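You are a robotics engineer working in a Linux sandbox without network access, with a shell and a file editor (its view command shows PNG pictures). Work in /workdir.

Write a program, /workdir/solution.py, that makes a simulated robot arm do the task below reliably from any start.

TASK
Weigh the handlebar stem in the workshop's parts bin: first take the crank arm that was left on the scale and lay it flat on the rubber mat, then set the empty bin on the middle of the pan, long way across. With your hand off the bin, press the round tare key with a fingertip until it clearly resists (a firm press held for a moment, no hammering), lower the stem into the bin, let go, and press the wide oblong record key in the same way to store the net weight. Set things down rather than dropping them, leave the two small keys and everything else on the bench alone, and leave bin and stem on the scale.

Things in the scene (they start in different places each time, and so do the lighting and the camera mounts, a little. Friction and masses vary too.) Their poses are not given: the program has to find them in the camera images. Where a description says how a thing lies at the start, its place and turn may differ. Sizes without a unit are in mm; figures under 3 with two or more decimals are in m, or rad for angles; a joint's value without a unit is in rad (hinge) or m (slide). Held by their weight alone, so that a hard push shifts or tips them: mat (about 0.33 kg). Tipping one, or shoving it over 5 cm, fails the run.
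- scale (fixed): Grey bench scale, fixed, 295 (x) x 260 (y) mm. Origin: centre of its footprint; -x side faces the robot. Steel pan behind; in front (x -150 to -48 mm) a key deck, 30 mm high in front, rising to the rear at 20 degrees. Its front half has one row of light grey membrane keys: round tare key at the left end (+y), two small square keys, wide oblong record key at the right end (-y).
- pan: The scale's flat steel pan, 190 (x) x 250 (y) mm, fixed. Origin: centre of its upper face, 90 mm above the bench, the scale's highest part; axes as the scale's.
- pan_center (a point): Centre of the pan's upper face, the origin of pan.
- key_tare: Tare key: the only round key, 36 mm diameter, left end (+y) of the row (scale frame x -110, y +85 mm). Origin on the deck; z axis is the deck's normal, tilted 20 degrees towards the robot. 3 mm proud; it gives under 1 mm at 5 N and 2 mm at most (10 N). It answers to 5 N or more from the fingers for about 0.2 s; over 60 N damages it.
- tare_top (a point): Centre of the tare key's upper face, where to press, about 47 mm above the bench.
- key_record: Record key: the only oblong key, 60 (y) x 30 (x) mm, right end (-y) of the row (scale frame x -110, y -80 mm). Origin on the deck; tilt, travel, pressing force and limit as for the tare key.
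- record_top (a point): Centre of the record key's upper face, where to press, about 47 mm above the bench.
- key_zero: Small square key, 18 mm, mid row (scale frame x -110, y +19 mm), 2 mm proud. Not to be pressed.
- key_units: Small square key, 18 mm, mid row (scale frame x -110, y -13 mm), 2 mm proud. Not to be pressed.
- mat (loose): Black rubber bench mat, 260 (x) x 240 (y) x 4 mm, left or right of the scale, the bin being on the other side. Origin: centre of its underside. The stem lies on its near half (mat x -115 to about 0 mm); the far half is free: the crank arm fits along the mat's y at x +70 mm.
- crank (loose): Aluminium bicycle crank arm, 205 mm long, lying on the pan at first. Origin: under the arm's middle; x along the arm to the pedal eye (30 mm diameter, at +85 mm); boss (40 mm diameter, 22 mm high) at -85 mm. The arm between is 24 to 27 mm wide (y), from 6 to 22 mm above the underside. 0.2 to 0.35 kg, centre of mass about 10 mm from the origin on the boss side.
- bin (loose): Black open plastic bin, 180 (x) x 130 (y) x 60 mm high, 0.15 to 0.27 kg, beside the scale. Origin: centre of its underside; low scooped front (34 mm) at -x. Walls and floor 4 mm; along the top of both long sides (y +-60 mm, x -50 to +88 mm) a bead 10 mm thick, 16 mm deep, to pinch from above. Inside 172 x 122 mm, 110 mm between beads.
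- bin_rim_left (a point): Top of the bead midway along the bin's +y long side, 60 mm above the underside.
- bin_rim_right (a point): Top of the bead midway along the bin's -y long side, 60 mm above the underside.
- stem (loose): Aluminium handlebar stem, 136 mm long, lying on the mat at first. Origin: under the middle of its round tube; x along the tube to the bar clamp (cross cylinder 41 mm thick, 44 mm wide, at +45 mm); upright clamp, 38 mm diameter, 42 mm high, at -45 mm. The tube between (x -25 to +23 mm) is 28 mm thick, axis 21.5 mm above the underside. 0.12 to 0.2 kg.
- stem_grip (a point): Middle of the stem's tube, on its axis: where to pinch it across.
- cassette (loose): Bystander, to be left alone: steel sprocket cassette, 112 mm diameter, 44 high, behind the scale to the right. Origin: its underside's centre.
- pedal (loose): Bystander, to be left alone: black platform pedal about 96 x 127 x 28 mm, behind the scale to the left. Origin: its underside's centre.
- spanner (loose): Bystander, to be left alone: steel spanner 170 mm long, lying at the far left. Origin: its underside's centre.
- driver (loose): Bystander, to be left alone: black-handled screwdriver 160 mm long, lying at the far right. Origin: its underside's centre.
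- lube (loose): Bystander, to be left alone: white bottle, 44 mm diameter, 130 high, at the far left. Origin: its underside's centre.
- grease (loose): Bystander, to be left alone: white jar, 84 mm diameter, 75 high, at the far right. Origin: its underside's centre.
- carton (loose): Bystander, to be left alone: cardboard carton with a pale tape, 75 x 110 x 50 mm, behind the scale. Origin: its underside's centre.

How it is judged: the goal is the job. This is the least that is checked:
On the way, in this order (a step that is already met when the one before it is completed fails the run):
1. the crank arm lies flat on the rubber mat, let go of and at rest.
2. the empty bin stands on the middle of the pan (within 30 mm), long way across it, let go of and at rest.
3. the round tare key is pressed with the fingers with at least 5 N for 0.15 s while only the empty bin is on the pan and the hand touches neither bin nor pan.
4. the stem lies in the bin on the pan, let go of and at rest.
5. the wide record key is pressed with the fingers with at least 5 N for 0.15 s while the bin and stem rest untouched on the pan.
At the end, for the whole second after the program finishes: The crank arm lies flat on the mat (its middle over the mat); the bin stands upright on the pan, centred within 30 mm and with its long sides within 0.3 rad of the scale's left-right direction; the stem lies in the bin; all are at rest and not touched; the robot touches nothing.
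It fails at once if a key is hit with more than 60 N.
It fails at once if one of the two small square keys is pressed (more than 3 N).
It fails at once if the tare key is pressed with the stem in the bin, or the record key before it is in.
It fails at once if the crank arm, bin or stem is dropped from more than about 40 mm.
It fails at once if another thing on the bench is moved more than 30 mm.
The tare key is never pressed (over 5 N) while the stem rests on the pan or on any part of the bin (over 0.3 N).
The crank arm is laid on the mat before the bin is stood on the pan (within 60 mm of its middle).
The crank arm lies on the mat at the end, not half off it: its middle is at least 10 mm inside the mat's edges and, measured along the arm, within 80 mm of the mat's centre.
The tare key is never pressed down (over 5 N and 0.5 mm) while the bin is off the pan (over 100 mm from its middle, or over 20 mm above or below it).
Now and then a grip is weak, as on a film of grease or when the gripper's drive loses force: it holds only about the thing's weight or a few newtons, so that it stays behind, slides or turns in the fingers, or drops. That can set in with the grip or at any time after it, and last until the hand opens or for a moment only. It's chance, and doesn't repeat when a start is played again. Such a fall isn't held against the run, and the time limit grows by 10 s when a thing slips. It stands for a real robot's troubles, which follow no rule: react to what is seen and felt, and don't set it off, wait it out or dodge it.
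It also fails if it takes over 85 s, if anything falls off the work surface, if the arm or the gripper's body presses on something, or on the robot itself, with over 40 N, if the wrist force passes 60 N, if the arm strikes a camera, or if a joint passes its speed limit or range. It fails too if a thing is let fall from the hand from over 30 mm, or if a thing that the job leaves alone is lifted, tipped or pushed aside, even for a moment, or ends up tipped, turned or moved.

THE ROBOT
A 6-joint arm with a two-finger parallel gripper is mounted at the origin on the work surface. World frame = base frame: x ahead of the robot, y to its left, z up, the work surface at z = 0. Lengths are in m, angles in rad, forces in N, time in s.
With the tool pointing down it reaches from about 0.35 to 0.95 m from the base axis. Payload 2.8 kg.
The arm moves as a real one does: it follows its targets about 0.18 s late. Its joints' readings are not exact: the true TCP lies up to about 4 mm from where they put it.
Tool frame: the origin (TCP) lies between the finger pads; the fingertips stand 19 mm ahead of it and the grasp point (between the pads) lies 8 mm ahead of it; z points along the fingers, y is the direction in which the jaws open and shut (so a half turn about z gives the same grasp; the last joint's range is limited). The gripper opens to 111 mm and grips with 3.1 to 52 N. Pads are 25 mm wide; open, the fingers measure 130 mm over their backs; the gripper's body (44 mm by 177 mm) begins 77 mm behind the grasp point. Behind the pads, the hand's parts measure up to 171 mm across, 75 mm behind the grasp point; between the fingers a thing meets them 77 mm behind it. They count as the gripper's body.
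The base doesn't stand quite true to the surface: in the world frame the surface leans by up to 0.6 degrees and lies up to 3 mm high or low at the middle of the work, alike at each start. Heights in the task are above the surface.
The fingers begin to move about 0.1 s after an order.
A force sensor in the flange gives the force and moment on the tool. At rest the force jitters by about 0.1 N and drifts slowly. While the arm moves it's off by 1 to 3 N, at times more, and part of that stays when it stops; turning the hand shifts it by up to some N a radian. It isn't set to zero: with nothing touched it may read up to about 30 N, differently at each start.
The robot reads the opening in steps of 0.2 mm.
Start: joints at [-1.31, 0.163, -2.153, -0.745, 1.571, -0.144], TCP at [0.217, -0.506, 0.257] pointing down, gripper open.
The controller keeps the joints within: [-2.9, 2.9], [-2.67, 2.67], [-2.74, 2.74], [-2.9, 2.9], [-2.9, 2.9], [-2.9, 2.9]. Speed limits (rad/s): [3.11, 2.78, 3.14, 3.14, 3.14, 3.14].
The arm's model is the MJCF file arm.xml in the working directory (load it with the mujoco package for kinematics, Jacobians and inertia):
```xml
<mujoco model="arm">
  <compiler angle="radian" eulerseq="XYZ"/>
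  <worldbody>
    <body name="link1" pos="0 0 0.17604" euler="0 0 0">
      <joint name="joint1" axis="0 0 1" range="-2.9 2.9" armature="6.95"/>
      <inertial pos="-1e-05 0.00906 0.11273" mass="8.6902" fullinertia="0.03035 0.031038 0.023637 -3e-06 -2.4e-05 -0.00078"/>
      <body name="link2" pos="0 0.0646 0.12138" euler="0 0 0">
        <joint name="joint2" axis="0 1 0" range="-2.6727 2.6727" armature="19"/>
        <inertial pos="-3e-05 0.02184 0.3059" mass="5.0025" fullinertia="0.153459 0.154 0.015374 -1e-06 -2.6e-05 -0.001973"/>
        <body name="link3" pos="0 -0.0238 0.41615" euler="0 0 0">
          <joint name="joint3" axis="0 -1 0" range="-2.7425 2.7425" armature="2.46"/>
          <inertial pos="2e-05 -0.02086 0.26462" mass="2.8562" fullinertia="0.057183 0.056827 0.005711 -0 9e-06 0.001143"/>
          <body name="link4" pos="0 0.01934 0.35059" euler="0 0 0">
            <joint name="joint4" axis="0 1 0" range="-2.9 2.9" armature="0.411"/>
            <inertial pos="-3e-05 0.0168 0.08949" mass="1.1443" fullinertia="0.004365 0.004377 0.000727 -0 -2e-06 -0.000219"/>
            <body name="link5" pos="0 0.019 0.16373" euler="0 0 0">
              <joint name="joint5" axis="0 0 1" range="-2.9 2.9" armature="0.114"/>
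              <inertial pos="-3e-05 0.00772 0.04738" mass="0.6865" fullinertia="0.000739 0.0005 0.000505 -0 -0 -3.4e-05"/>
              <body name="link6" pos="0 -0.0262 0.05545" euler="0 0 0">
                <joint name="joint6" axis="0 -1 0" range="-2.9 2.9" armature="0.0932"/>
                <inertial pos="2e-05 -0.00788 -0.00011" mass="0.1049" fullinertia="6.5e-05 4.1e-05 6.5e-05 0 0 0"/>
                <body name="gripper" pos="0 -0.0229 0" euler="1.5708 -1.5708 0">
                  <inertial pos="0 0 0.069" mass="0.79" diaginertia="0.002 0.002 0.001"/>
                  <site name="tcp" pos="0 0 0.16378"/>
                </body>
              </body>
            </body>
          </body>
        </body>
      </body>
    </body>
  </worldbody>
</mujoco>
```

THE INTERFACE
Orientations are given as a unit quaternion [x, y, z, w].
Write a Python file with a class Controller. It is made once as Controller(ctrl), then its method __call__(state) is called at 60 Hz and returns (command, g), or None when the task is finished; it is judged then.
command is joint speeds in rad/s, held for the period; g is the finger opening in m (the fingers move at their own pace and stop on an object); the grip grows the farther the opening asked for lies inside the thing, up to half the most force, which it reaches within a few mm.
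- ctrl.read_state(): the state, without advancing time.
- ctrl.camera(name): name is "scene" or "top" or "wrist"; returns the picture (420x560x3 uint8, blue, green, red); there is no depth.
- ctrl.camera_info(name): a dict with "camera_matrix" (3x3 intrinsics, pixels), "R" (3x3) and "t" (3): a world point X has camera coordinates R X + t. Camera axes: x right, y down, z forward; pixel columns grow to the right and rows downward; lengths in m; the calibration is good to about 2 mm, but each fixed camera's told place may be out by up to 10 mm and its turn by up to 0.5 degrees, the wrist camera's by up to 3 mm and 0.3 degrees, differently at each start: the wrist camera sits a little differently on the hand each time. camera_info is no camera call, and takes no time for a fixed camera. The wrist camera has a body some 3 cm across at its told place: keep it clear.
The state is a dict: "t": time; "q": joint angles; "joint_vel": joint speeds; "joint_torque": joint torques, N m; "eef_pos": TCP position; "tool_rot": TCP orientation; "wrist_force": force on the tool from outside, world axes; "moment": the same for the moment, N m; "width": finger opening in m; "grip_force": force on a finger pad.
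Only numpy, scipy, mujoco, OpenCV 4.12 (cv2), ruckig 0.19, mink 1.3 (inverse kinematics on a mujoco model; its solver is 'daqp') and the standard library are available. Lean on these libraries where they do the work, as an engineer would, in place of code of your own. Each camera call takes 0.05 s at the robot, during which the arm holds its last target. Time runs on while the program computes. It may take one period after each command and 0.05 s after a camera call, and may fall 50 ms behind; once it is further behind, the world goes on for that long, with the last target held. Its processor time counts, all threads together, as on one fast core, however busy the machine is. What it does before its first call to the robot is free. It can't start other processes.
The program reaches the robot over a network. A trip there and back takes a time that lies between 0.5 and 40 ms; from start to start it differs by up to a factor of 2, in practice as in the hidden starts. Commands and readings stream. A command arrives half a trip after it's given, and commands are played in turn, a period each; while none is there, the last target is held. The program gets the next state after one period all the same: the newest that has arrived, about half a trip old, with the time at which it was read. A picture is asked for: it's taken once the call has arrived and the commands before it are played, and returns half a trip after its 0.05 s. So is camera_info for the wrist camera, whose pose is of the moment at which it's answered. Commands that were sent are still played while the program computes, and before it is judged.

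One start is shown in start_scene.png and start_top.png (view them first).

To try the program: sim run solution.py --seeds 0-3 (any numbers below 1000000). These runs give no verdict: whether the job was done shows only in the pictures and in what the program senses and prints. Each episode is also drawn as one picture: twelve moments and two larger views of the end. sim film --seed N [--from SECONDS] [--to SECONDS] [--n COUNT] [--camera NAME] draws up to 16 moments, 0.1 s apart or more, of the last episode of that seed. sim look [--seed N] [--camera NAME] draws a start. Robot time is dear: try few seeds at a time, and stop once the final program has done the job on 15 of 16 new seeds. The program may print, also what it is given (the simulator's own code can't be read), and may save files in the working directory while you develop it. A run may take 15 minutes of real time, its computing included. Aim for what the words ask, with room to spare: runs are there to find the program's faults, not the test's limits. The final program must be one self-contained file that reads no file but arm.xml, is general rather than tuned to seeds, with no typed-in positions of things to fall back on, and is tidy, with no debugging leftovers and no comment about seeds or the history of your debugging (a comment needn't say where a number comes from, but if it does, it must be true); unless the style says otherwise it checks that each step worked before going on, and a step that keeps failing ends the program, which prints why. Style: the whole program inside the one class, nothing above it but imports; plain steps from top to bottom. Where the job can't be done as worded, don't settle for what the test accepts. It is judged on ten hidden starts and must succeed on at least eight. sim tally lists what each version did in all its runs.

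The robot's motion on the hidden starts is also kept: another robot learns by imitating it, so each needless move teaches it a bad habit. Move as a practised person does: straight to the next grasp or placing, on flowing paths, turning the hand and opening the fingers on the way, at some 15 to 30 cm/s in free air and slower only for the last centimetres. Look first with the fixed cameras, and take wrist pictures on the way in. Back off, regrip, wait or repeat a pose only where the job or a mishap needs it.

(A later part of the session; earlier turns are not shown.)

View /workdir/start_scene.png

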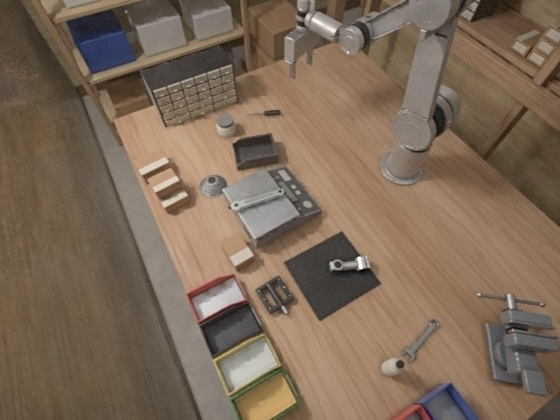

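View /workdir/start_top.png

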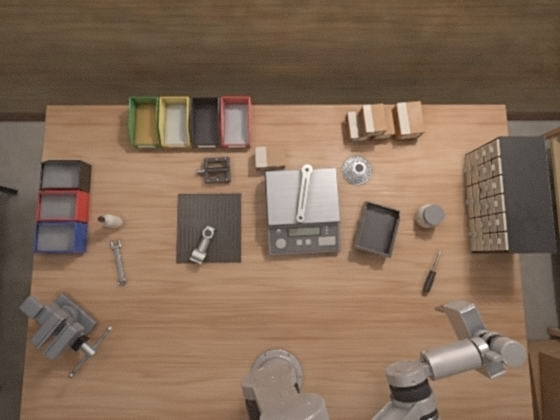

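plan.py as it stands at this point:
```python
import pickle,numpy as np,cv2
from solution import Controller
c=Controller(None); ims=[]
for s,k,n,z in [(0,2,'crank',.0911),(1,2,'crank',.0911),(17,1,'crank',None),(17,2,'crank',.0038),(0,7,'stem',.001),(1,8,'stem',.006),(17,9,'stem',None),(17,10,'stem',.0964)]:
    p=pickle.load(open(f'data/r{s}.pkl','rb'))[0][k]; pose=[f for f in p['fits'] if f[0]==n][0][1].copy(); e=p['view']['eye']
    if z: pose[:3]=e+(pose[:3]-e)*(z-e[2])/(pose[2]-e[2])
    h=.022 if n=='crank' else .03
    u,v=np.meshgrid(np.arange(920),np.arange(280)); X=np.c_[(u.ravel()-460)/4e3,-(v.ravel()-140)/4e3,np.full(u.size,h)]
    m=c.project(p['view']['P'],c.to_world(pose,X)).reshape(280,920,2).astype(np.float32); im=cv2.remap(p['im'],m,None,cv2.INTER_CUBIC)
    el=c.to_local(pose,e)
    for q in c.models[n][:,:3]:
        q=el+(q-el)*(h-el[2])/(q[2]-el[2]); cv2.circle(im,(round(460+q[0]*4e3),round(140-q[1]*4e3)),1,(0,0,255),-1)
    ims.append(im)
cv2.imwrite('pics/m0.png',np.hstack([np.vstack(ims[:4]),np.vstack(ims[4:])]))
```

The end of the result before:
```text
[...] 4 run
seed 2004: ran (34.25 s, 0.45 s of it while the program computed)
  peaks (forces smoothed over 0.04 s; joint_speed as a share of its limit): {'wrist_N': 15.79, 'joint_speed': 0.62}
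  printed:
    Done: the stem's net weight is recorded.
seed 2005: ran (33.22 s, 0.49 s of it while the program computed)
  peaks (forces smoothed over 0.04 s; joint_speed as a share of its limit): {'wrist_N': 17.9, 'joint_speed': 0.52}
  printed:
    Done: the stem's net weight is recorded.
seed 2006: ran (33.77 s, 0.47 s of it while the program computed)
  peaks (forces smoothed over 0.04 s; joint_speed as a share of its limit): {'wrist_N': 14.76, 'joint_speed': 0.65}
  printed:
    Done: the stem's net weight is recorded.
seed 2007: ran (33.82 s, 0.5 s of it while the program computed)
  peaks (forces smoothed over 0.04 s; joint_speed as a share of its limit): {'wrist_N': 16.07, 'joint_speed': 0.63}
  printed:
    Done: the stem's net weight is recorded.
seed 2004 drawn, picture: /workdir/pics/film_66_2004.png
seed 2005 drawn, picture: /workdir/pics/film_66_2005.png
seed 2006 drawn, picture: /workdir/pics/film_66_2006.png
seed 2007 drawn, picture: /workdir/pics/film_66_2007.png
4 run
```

```bash
cd /workdir; sim run solution.py --seeds 2008-2011 | grep -v 'drawn\|printed';  sim run solution.py --seeds 2012-2015 | grep -v 'drawn\|printed'; sim tally | tail -8
for s in $(seq 2000 2015); do cp $(sim film --seed $s --n 2 --camera top | sed 's/picture: //') pics/e$s.png; done
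python - <<'E'
import cv2,numpy as np
ims=[]
for s in range(2000,2016):
    im=cv2.imread(f'pics/e{s}.png'); w=im.shape[1]//2
    t=np.hstack([im[120:320,90:510],im[120:320,w+90:w+510]]); t=cv2.resize(t,None,fx=1.15,fy=1.15,interpolation=cv2.INTER_CUBIC); cv2.putText(t,str(s),(3,222),0,.6,(255,255,255),2); ims.append(t)
cv2.imwrite('pics/m0.png',np.vstack([np.hstack(ims[i:i+2]) for i in range(0,16,2)]))
E
```

View /workdir/pics/m0.png

```text
seed 2008: ran (35.66 s, 0.47 s of it while the program computed)
  peaks (forces smoothed over 0.04 s; joint_speed as a share of its limit): {'wrist_N': 15.12, 'joint_speed': 0.61}
    Done: the stem's net weight is recorded.
seed 2009: ran (35.27 s, 0.47 s of it while the program computed)
  peaks (forces smoothed over 0.04 s; joint_speed as a share of its limit): {'wrist_N': 14.49, 'joint_speed': 0.62}
    Done: the stem's net weight is recorded.
seed 2010: ran (42.59 s, 0.5 s of it while the program computed)
  peaks (forces smoothed over 0.04 s; joint_speed as a share of its limit): {'wrist_N': 36.02, 'joint_speed': 0.65}
    14.5 s: the grip on the bin is weak.
    14.8 s: the bin slipped out of the fingers.
    15.2 s: the bin is not in its place yet.
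    17.4 s: the grip on the bin is weak.
    20.1 s: the bin is not in its place yet.
    Done: the stem's net weight is recorded.
seed 2011: ran (34.12 s, 0.47 s of it while the program computed)
  peaks (forces smoothed over 0.04 s; joint_speed as a share of its limit): {'wrist_N': 13.9, 'joint_speed': 0.61}
    Done: the stem's net weight is recorded.
4 run
seed 2012: ran (33.36 s, 0.46 s of it while the program computed)
  peaks (forces smoothed over 0.04 s; joint_speed as a share of its limit): {'wrist_N': 14.56, 'joint_speed': 0.62}
    Done: the stem's net weight is recorded.
seed 2013: ran (33.21 s, 0.45 s of it while the program computed)
  peaks (forces smoothed over 0.04 s; joint_speed as a share of its limit): {'wrist_N': 14.36, 'joint_speed': 0.61}
    Done: the stem's net weight is recorded.
seed 2014: ran (35.8 s, 0.5 s of it while the program computed)
  peaks (forces smoothed over 0.04 s; joint_speed as a share of its limit): {'wrist_N': 14.58, 'joint_speed': 0.53}
    23.5 s: the grip on the stem is weak.
    23.7 s: the stem slipped out of the fingers.
    24.4 s: the stem is not in its place yet.
    Done: the stem's net weight is recorded.
seed 2015: ran (35.43 s, 0.52 s of it while the program computed)
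  peaks (forces smoothed over 0.04 s; joint_speed as a share of its limit): {'wrist_N': 14.7, 'joint_speed': 0.64}
    Done: the stem's net weight is recorded.
4 run
version 17, dev.py: 1 runs, on seeds 3; peak wrist force 4 N, highest fall 18 mm, largest shift of a thing to be left alone 0 mm
version 18, dev.py: 1 runs, on seeds 3; peak wrist force 23 N, highest fall 39 mm, largest shift of a thing to be left alone 0 mm
version 19, dev.py: 1 runs, on seeds 3; peak wrist force 4 N, highest fall 28 mm, largest shift of a thing to be left alone 0 mm
version 20, dev.py: 1 runs, on seeds 3; peak wrist force 18 N, highest fall 28 mm, largest shift of a thing to be left alone 0 mm
version 21, dev.py: 6 runs, on seeds 100-105; peak wrist force 16 N, highest fall 0 mm, largest shift of a thing to be left alone 0 mm
version 22, dev.py: 1 runs, on seeds 100; peak wrist force 15 N, highest fall 0 mm, largest shift of a thing to be left alone 0 mm
version 23, dev.py: 1 runs, on seeds 101; peak wrist force 15 N, highest fall 38 mm, largest shift of a thing to be left alone 0 mm
version 24, solution.py as it stands: 16 runs, on seeds 2000-2015; peak wrist force 36 N, highest fall 0 mm, largest shift of a thing to be left alone 0 mm
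```

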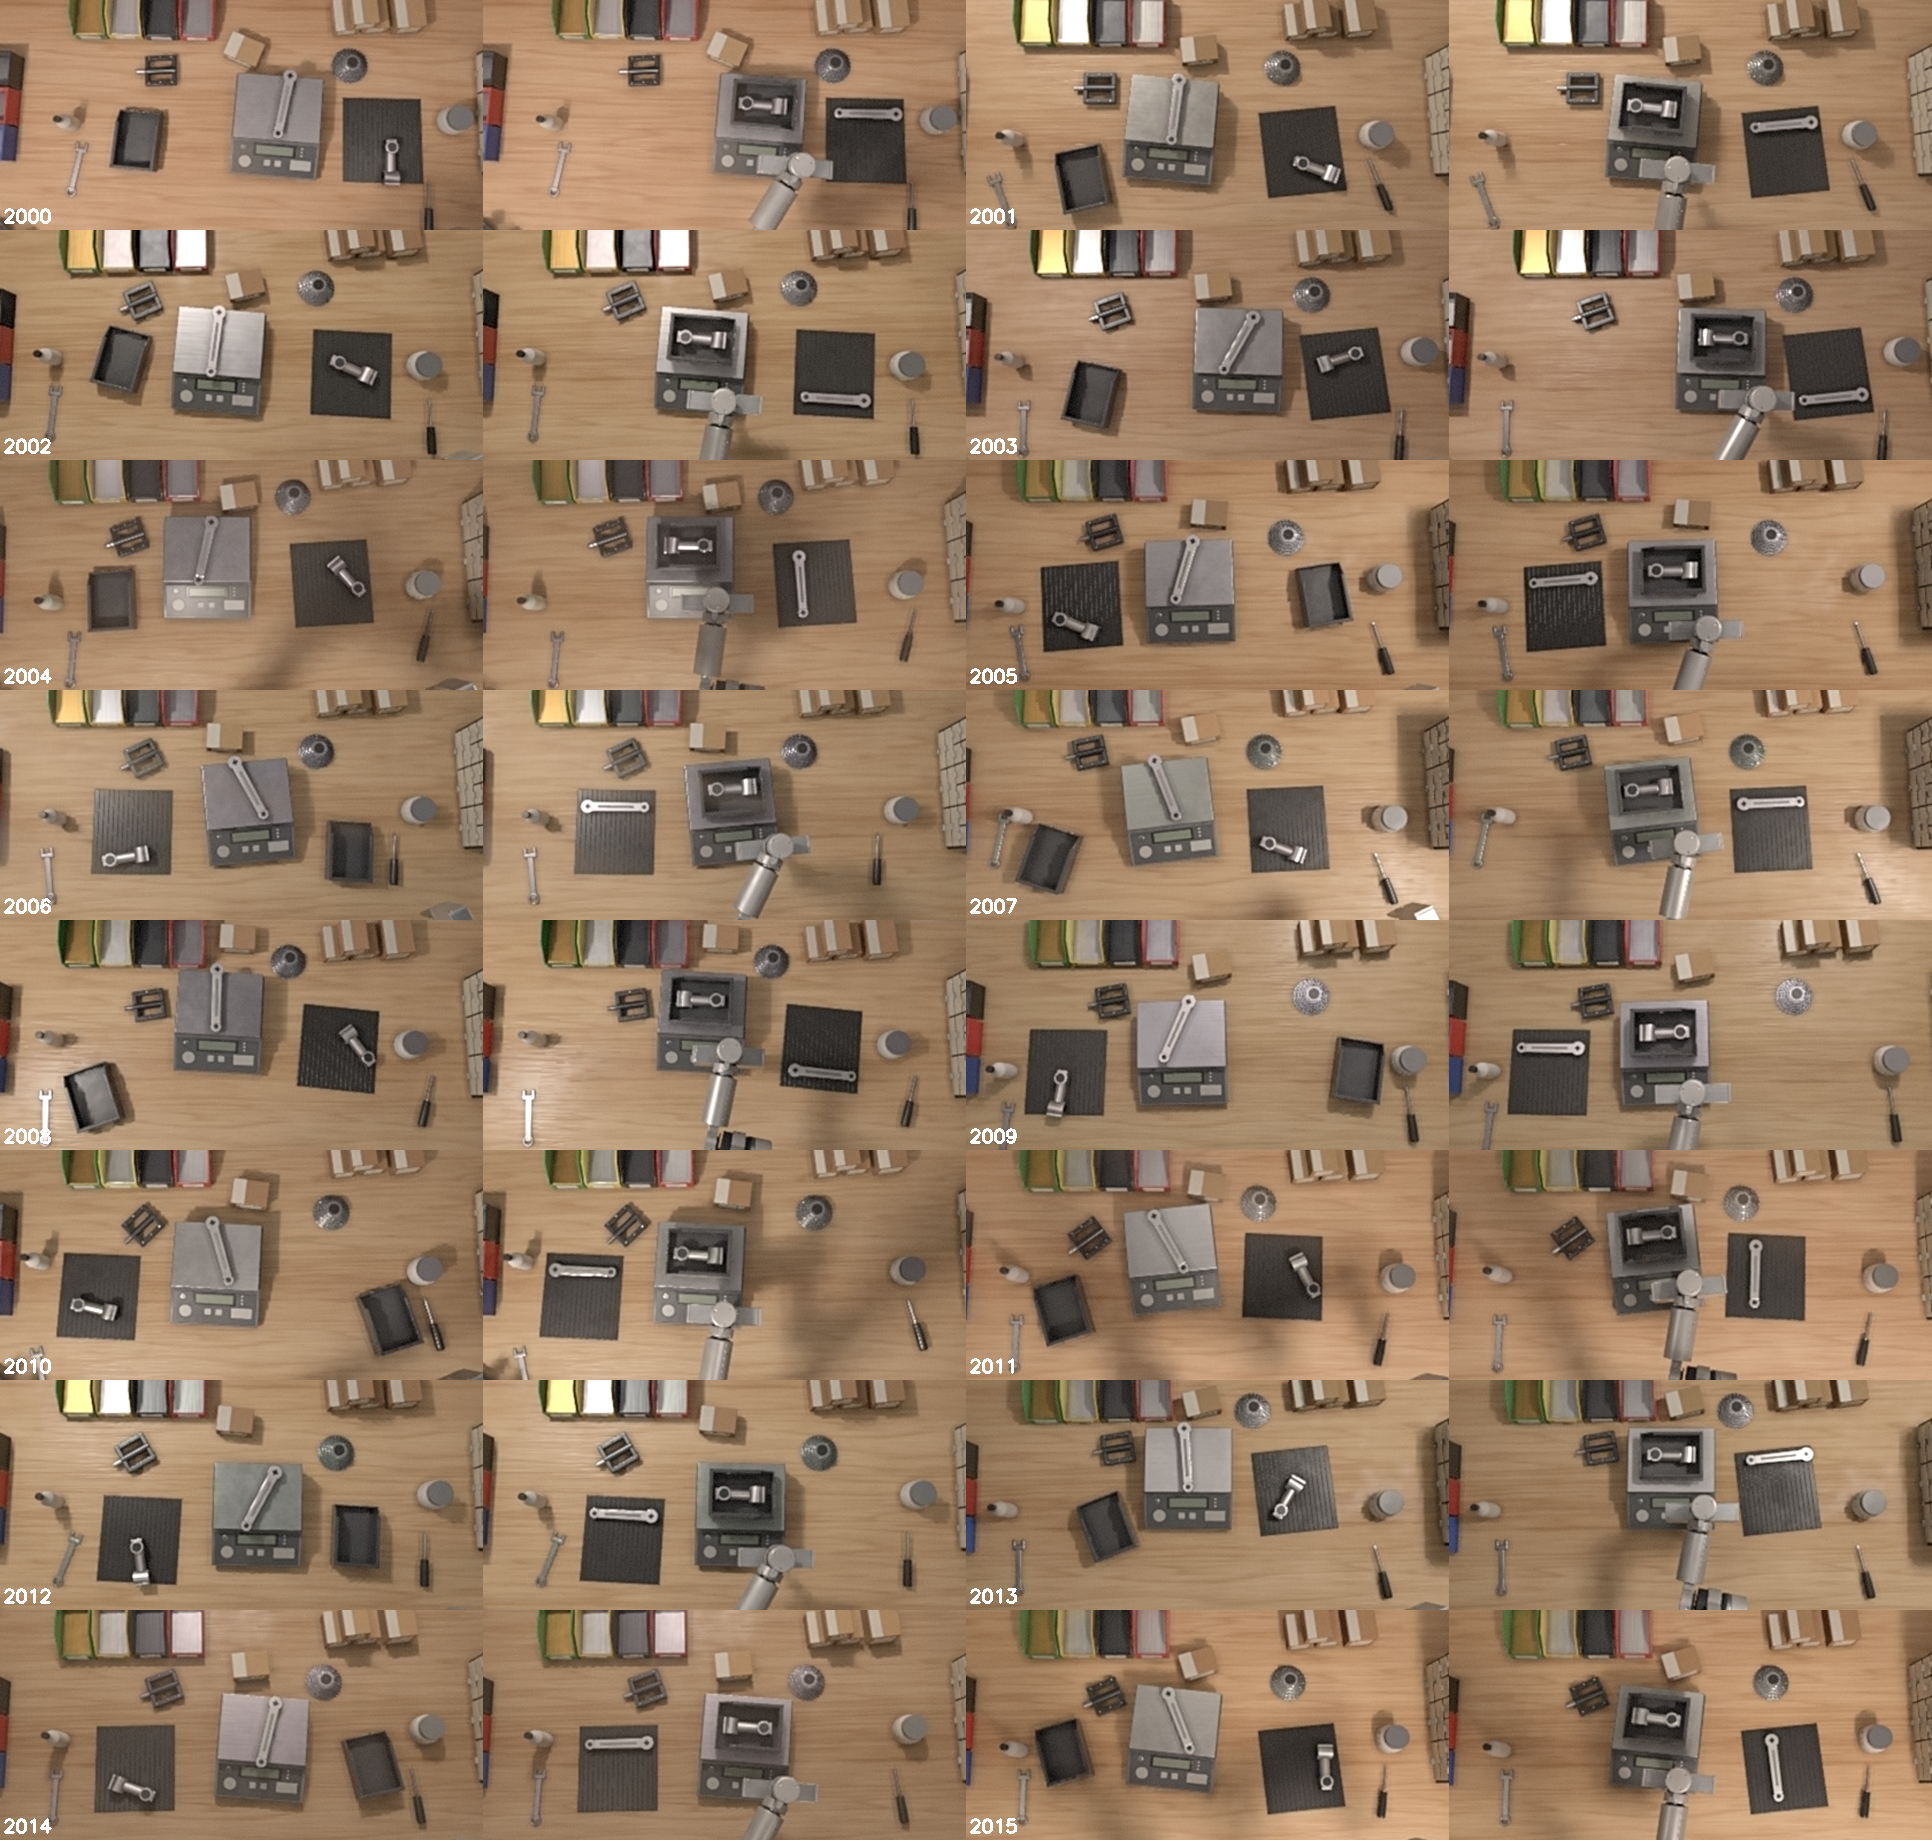

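```bash
cd /workdir; sim tally | head -17
cp $(sim film --seed 2010 --from 17.3 --to 19.8 --n 8 --camera wrist | sed 's/picture: //') pics/m1.png
for a in 2000:36.9 2001:34.5 2002:34.3 2003:32.9 2004:34.2 2005:33.2 2006:33.8 2007:33.8 2008:35.7 2009:35.3 2010:42.6 2011:34.1 2012:33.4 2013:33.2 2014:33.2 2015:35.4; do s=${a%:*}; T=${a#*:}; cp $(sim film --seed $s --from $(python -c "print($T-14.9)") --to $(python -c "print($T-14.1)") --n 2 --camera wrist | sed 's/picture: //') pics/e$s.png; done
python - <<'E'
import cv2,numpy as np
ims=[]
for s in range(2000,2016):
    im=cv2.imread(f'pics/e{s}.png'); w=im.shape[1]//2; t=np.hstack([im[170:350,250:450],im[170:350,w+250:w+450]]); cv2.putText(t,str(s),(3,18),0,.6,(255,255,255),2); ims.append(t)
cv2.imwrite('pics/m0.png',np.vstack([np.hstack(ims[i:i+4]) for i in range(0,16,4)]))
E
```

View /workdir/pics/m0.png

View /workdir/pics/m1.png

```text
versions 1-12: 42 runs
version 13, dev.py: 1 runs, on seeds 3; peak wrist force 56 N, highest fall 22 mm, largest shift of a thing to be left alone 0 mm
version 14, dev.py: 1 runs, on seeds 9; peak wrist force 13 N, highest fall 24 mm, largest shift of a thing to be left alone 0 mm
version 15, dev.py: 1 runs, on seeds 3; peak wrist force 21 N, highest fall 17 mm, largest shift of a thing to be left alone 0 mm
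version 16, dev.py: 1 runs, on seeds 3; peak wrist force 4 N, highest fall 13 mm, largest shift of a thing to be left alone 0 mm
version 17, dev.py: 1 runs, on seeds 3; peak wrist force 4 N, highest fall 18 mm, largest shift of a thing to be left alone 0 mm
version 18, dev.py: 1 runs, on seeds 3; peak wrist force 23 N, highest fall 39 mm, largest shift of a thing to be left alone 0 mm
version 19, dev.py: 1 runs, on seeds 3; peak wrist force 4 N, highest fall 28 mm, largest shift of a thing to be left alone 0 mm
version 20, dev.py: 1 runs, on seeds 3; peak wrist force 18 N, highest fall 28 mm, largest shift of a thing to be left alone 0 mm
version 21, dev.py: 6 runs, on seeds 100-105; peak wrist force 16 N, highest fall 0 mm, largest shift of a thing to be left alone 0 mm
version 22, dev.py: 1 runs, on seeds 100; peak wrist force 15 N, highest fall 0 mm, largest shift of a thing to be left alone 0 mm
version 23, dev.py: 1 runs, on seeds 101; peak wrist force 15 N, highest fall 38 mm, largest shift of a thing to be left alone 0 mm
version 24, solution.py as it stands: 16 runs, on seeds 2000-2015; peak wrist force 36 N, highest fall 0 mm, largest shift of a thing to be left alone 0 mm
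```

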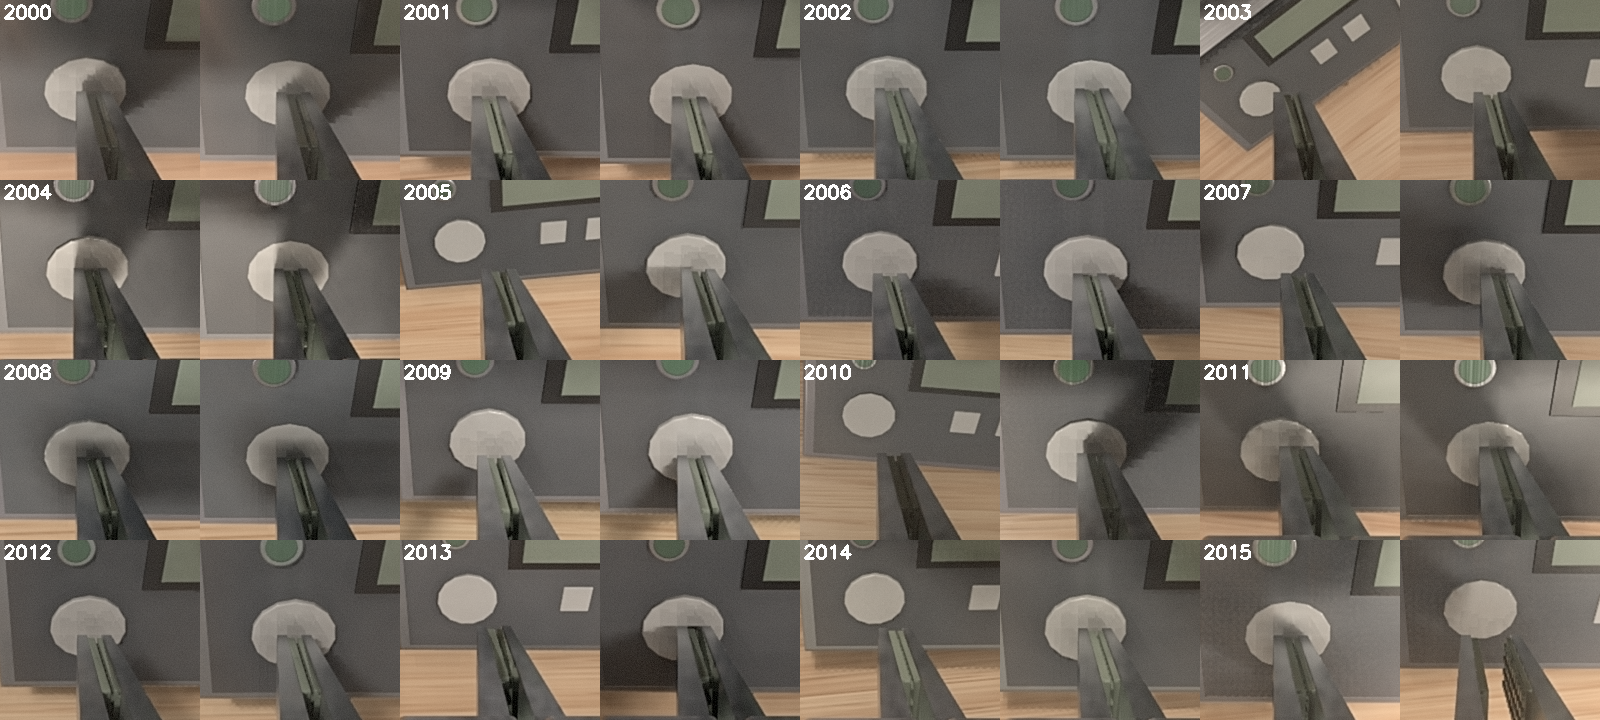

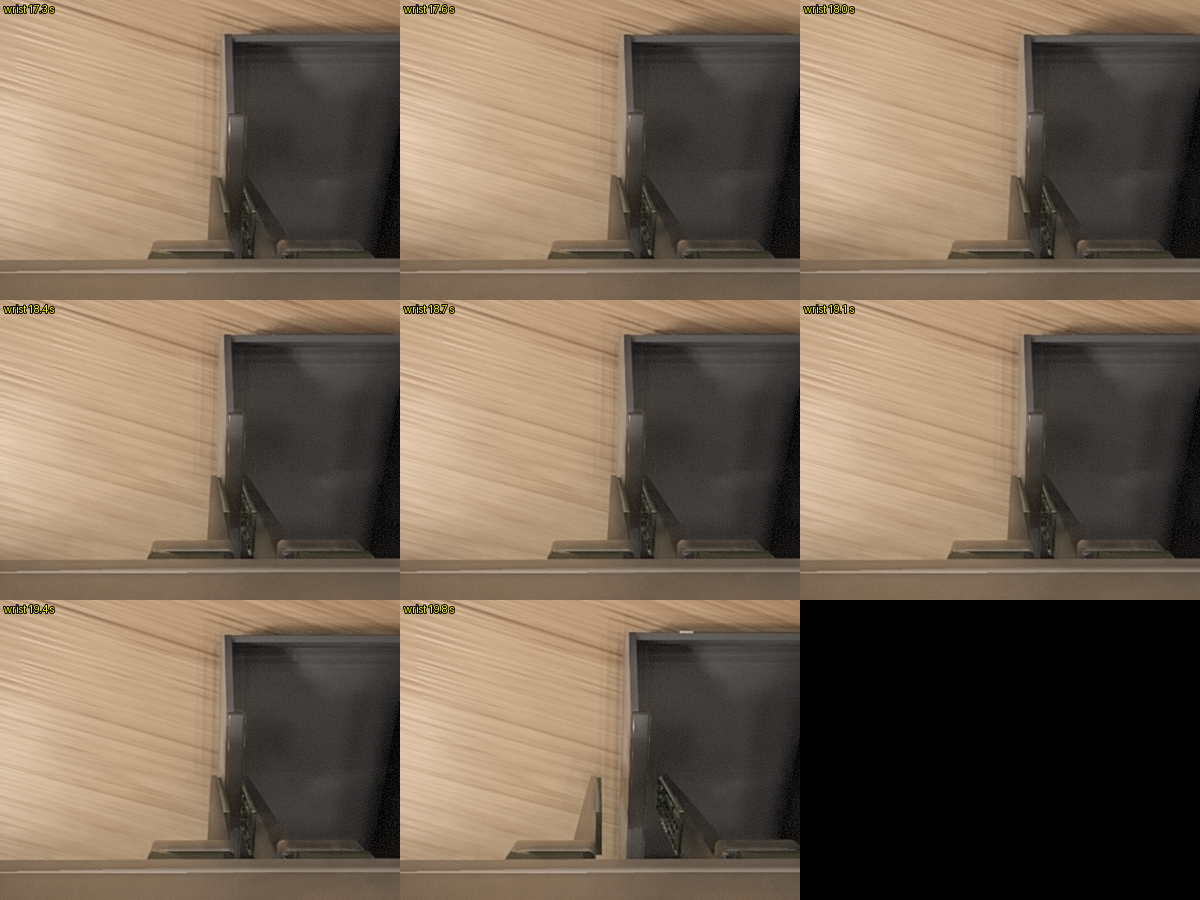

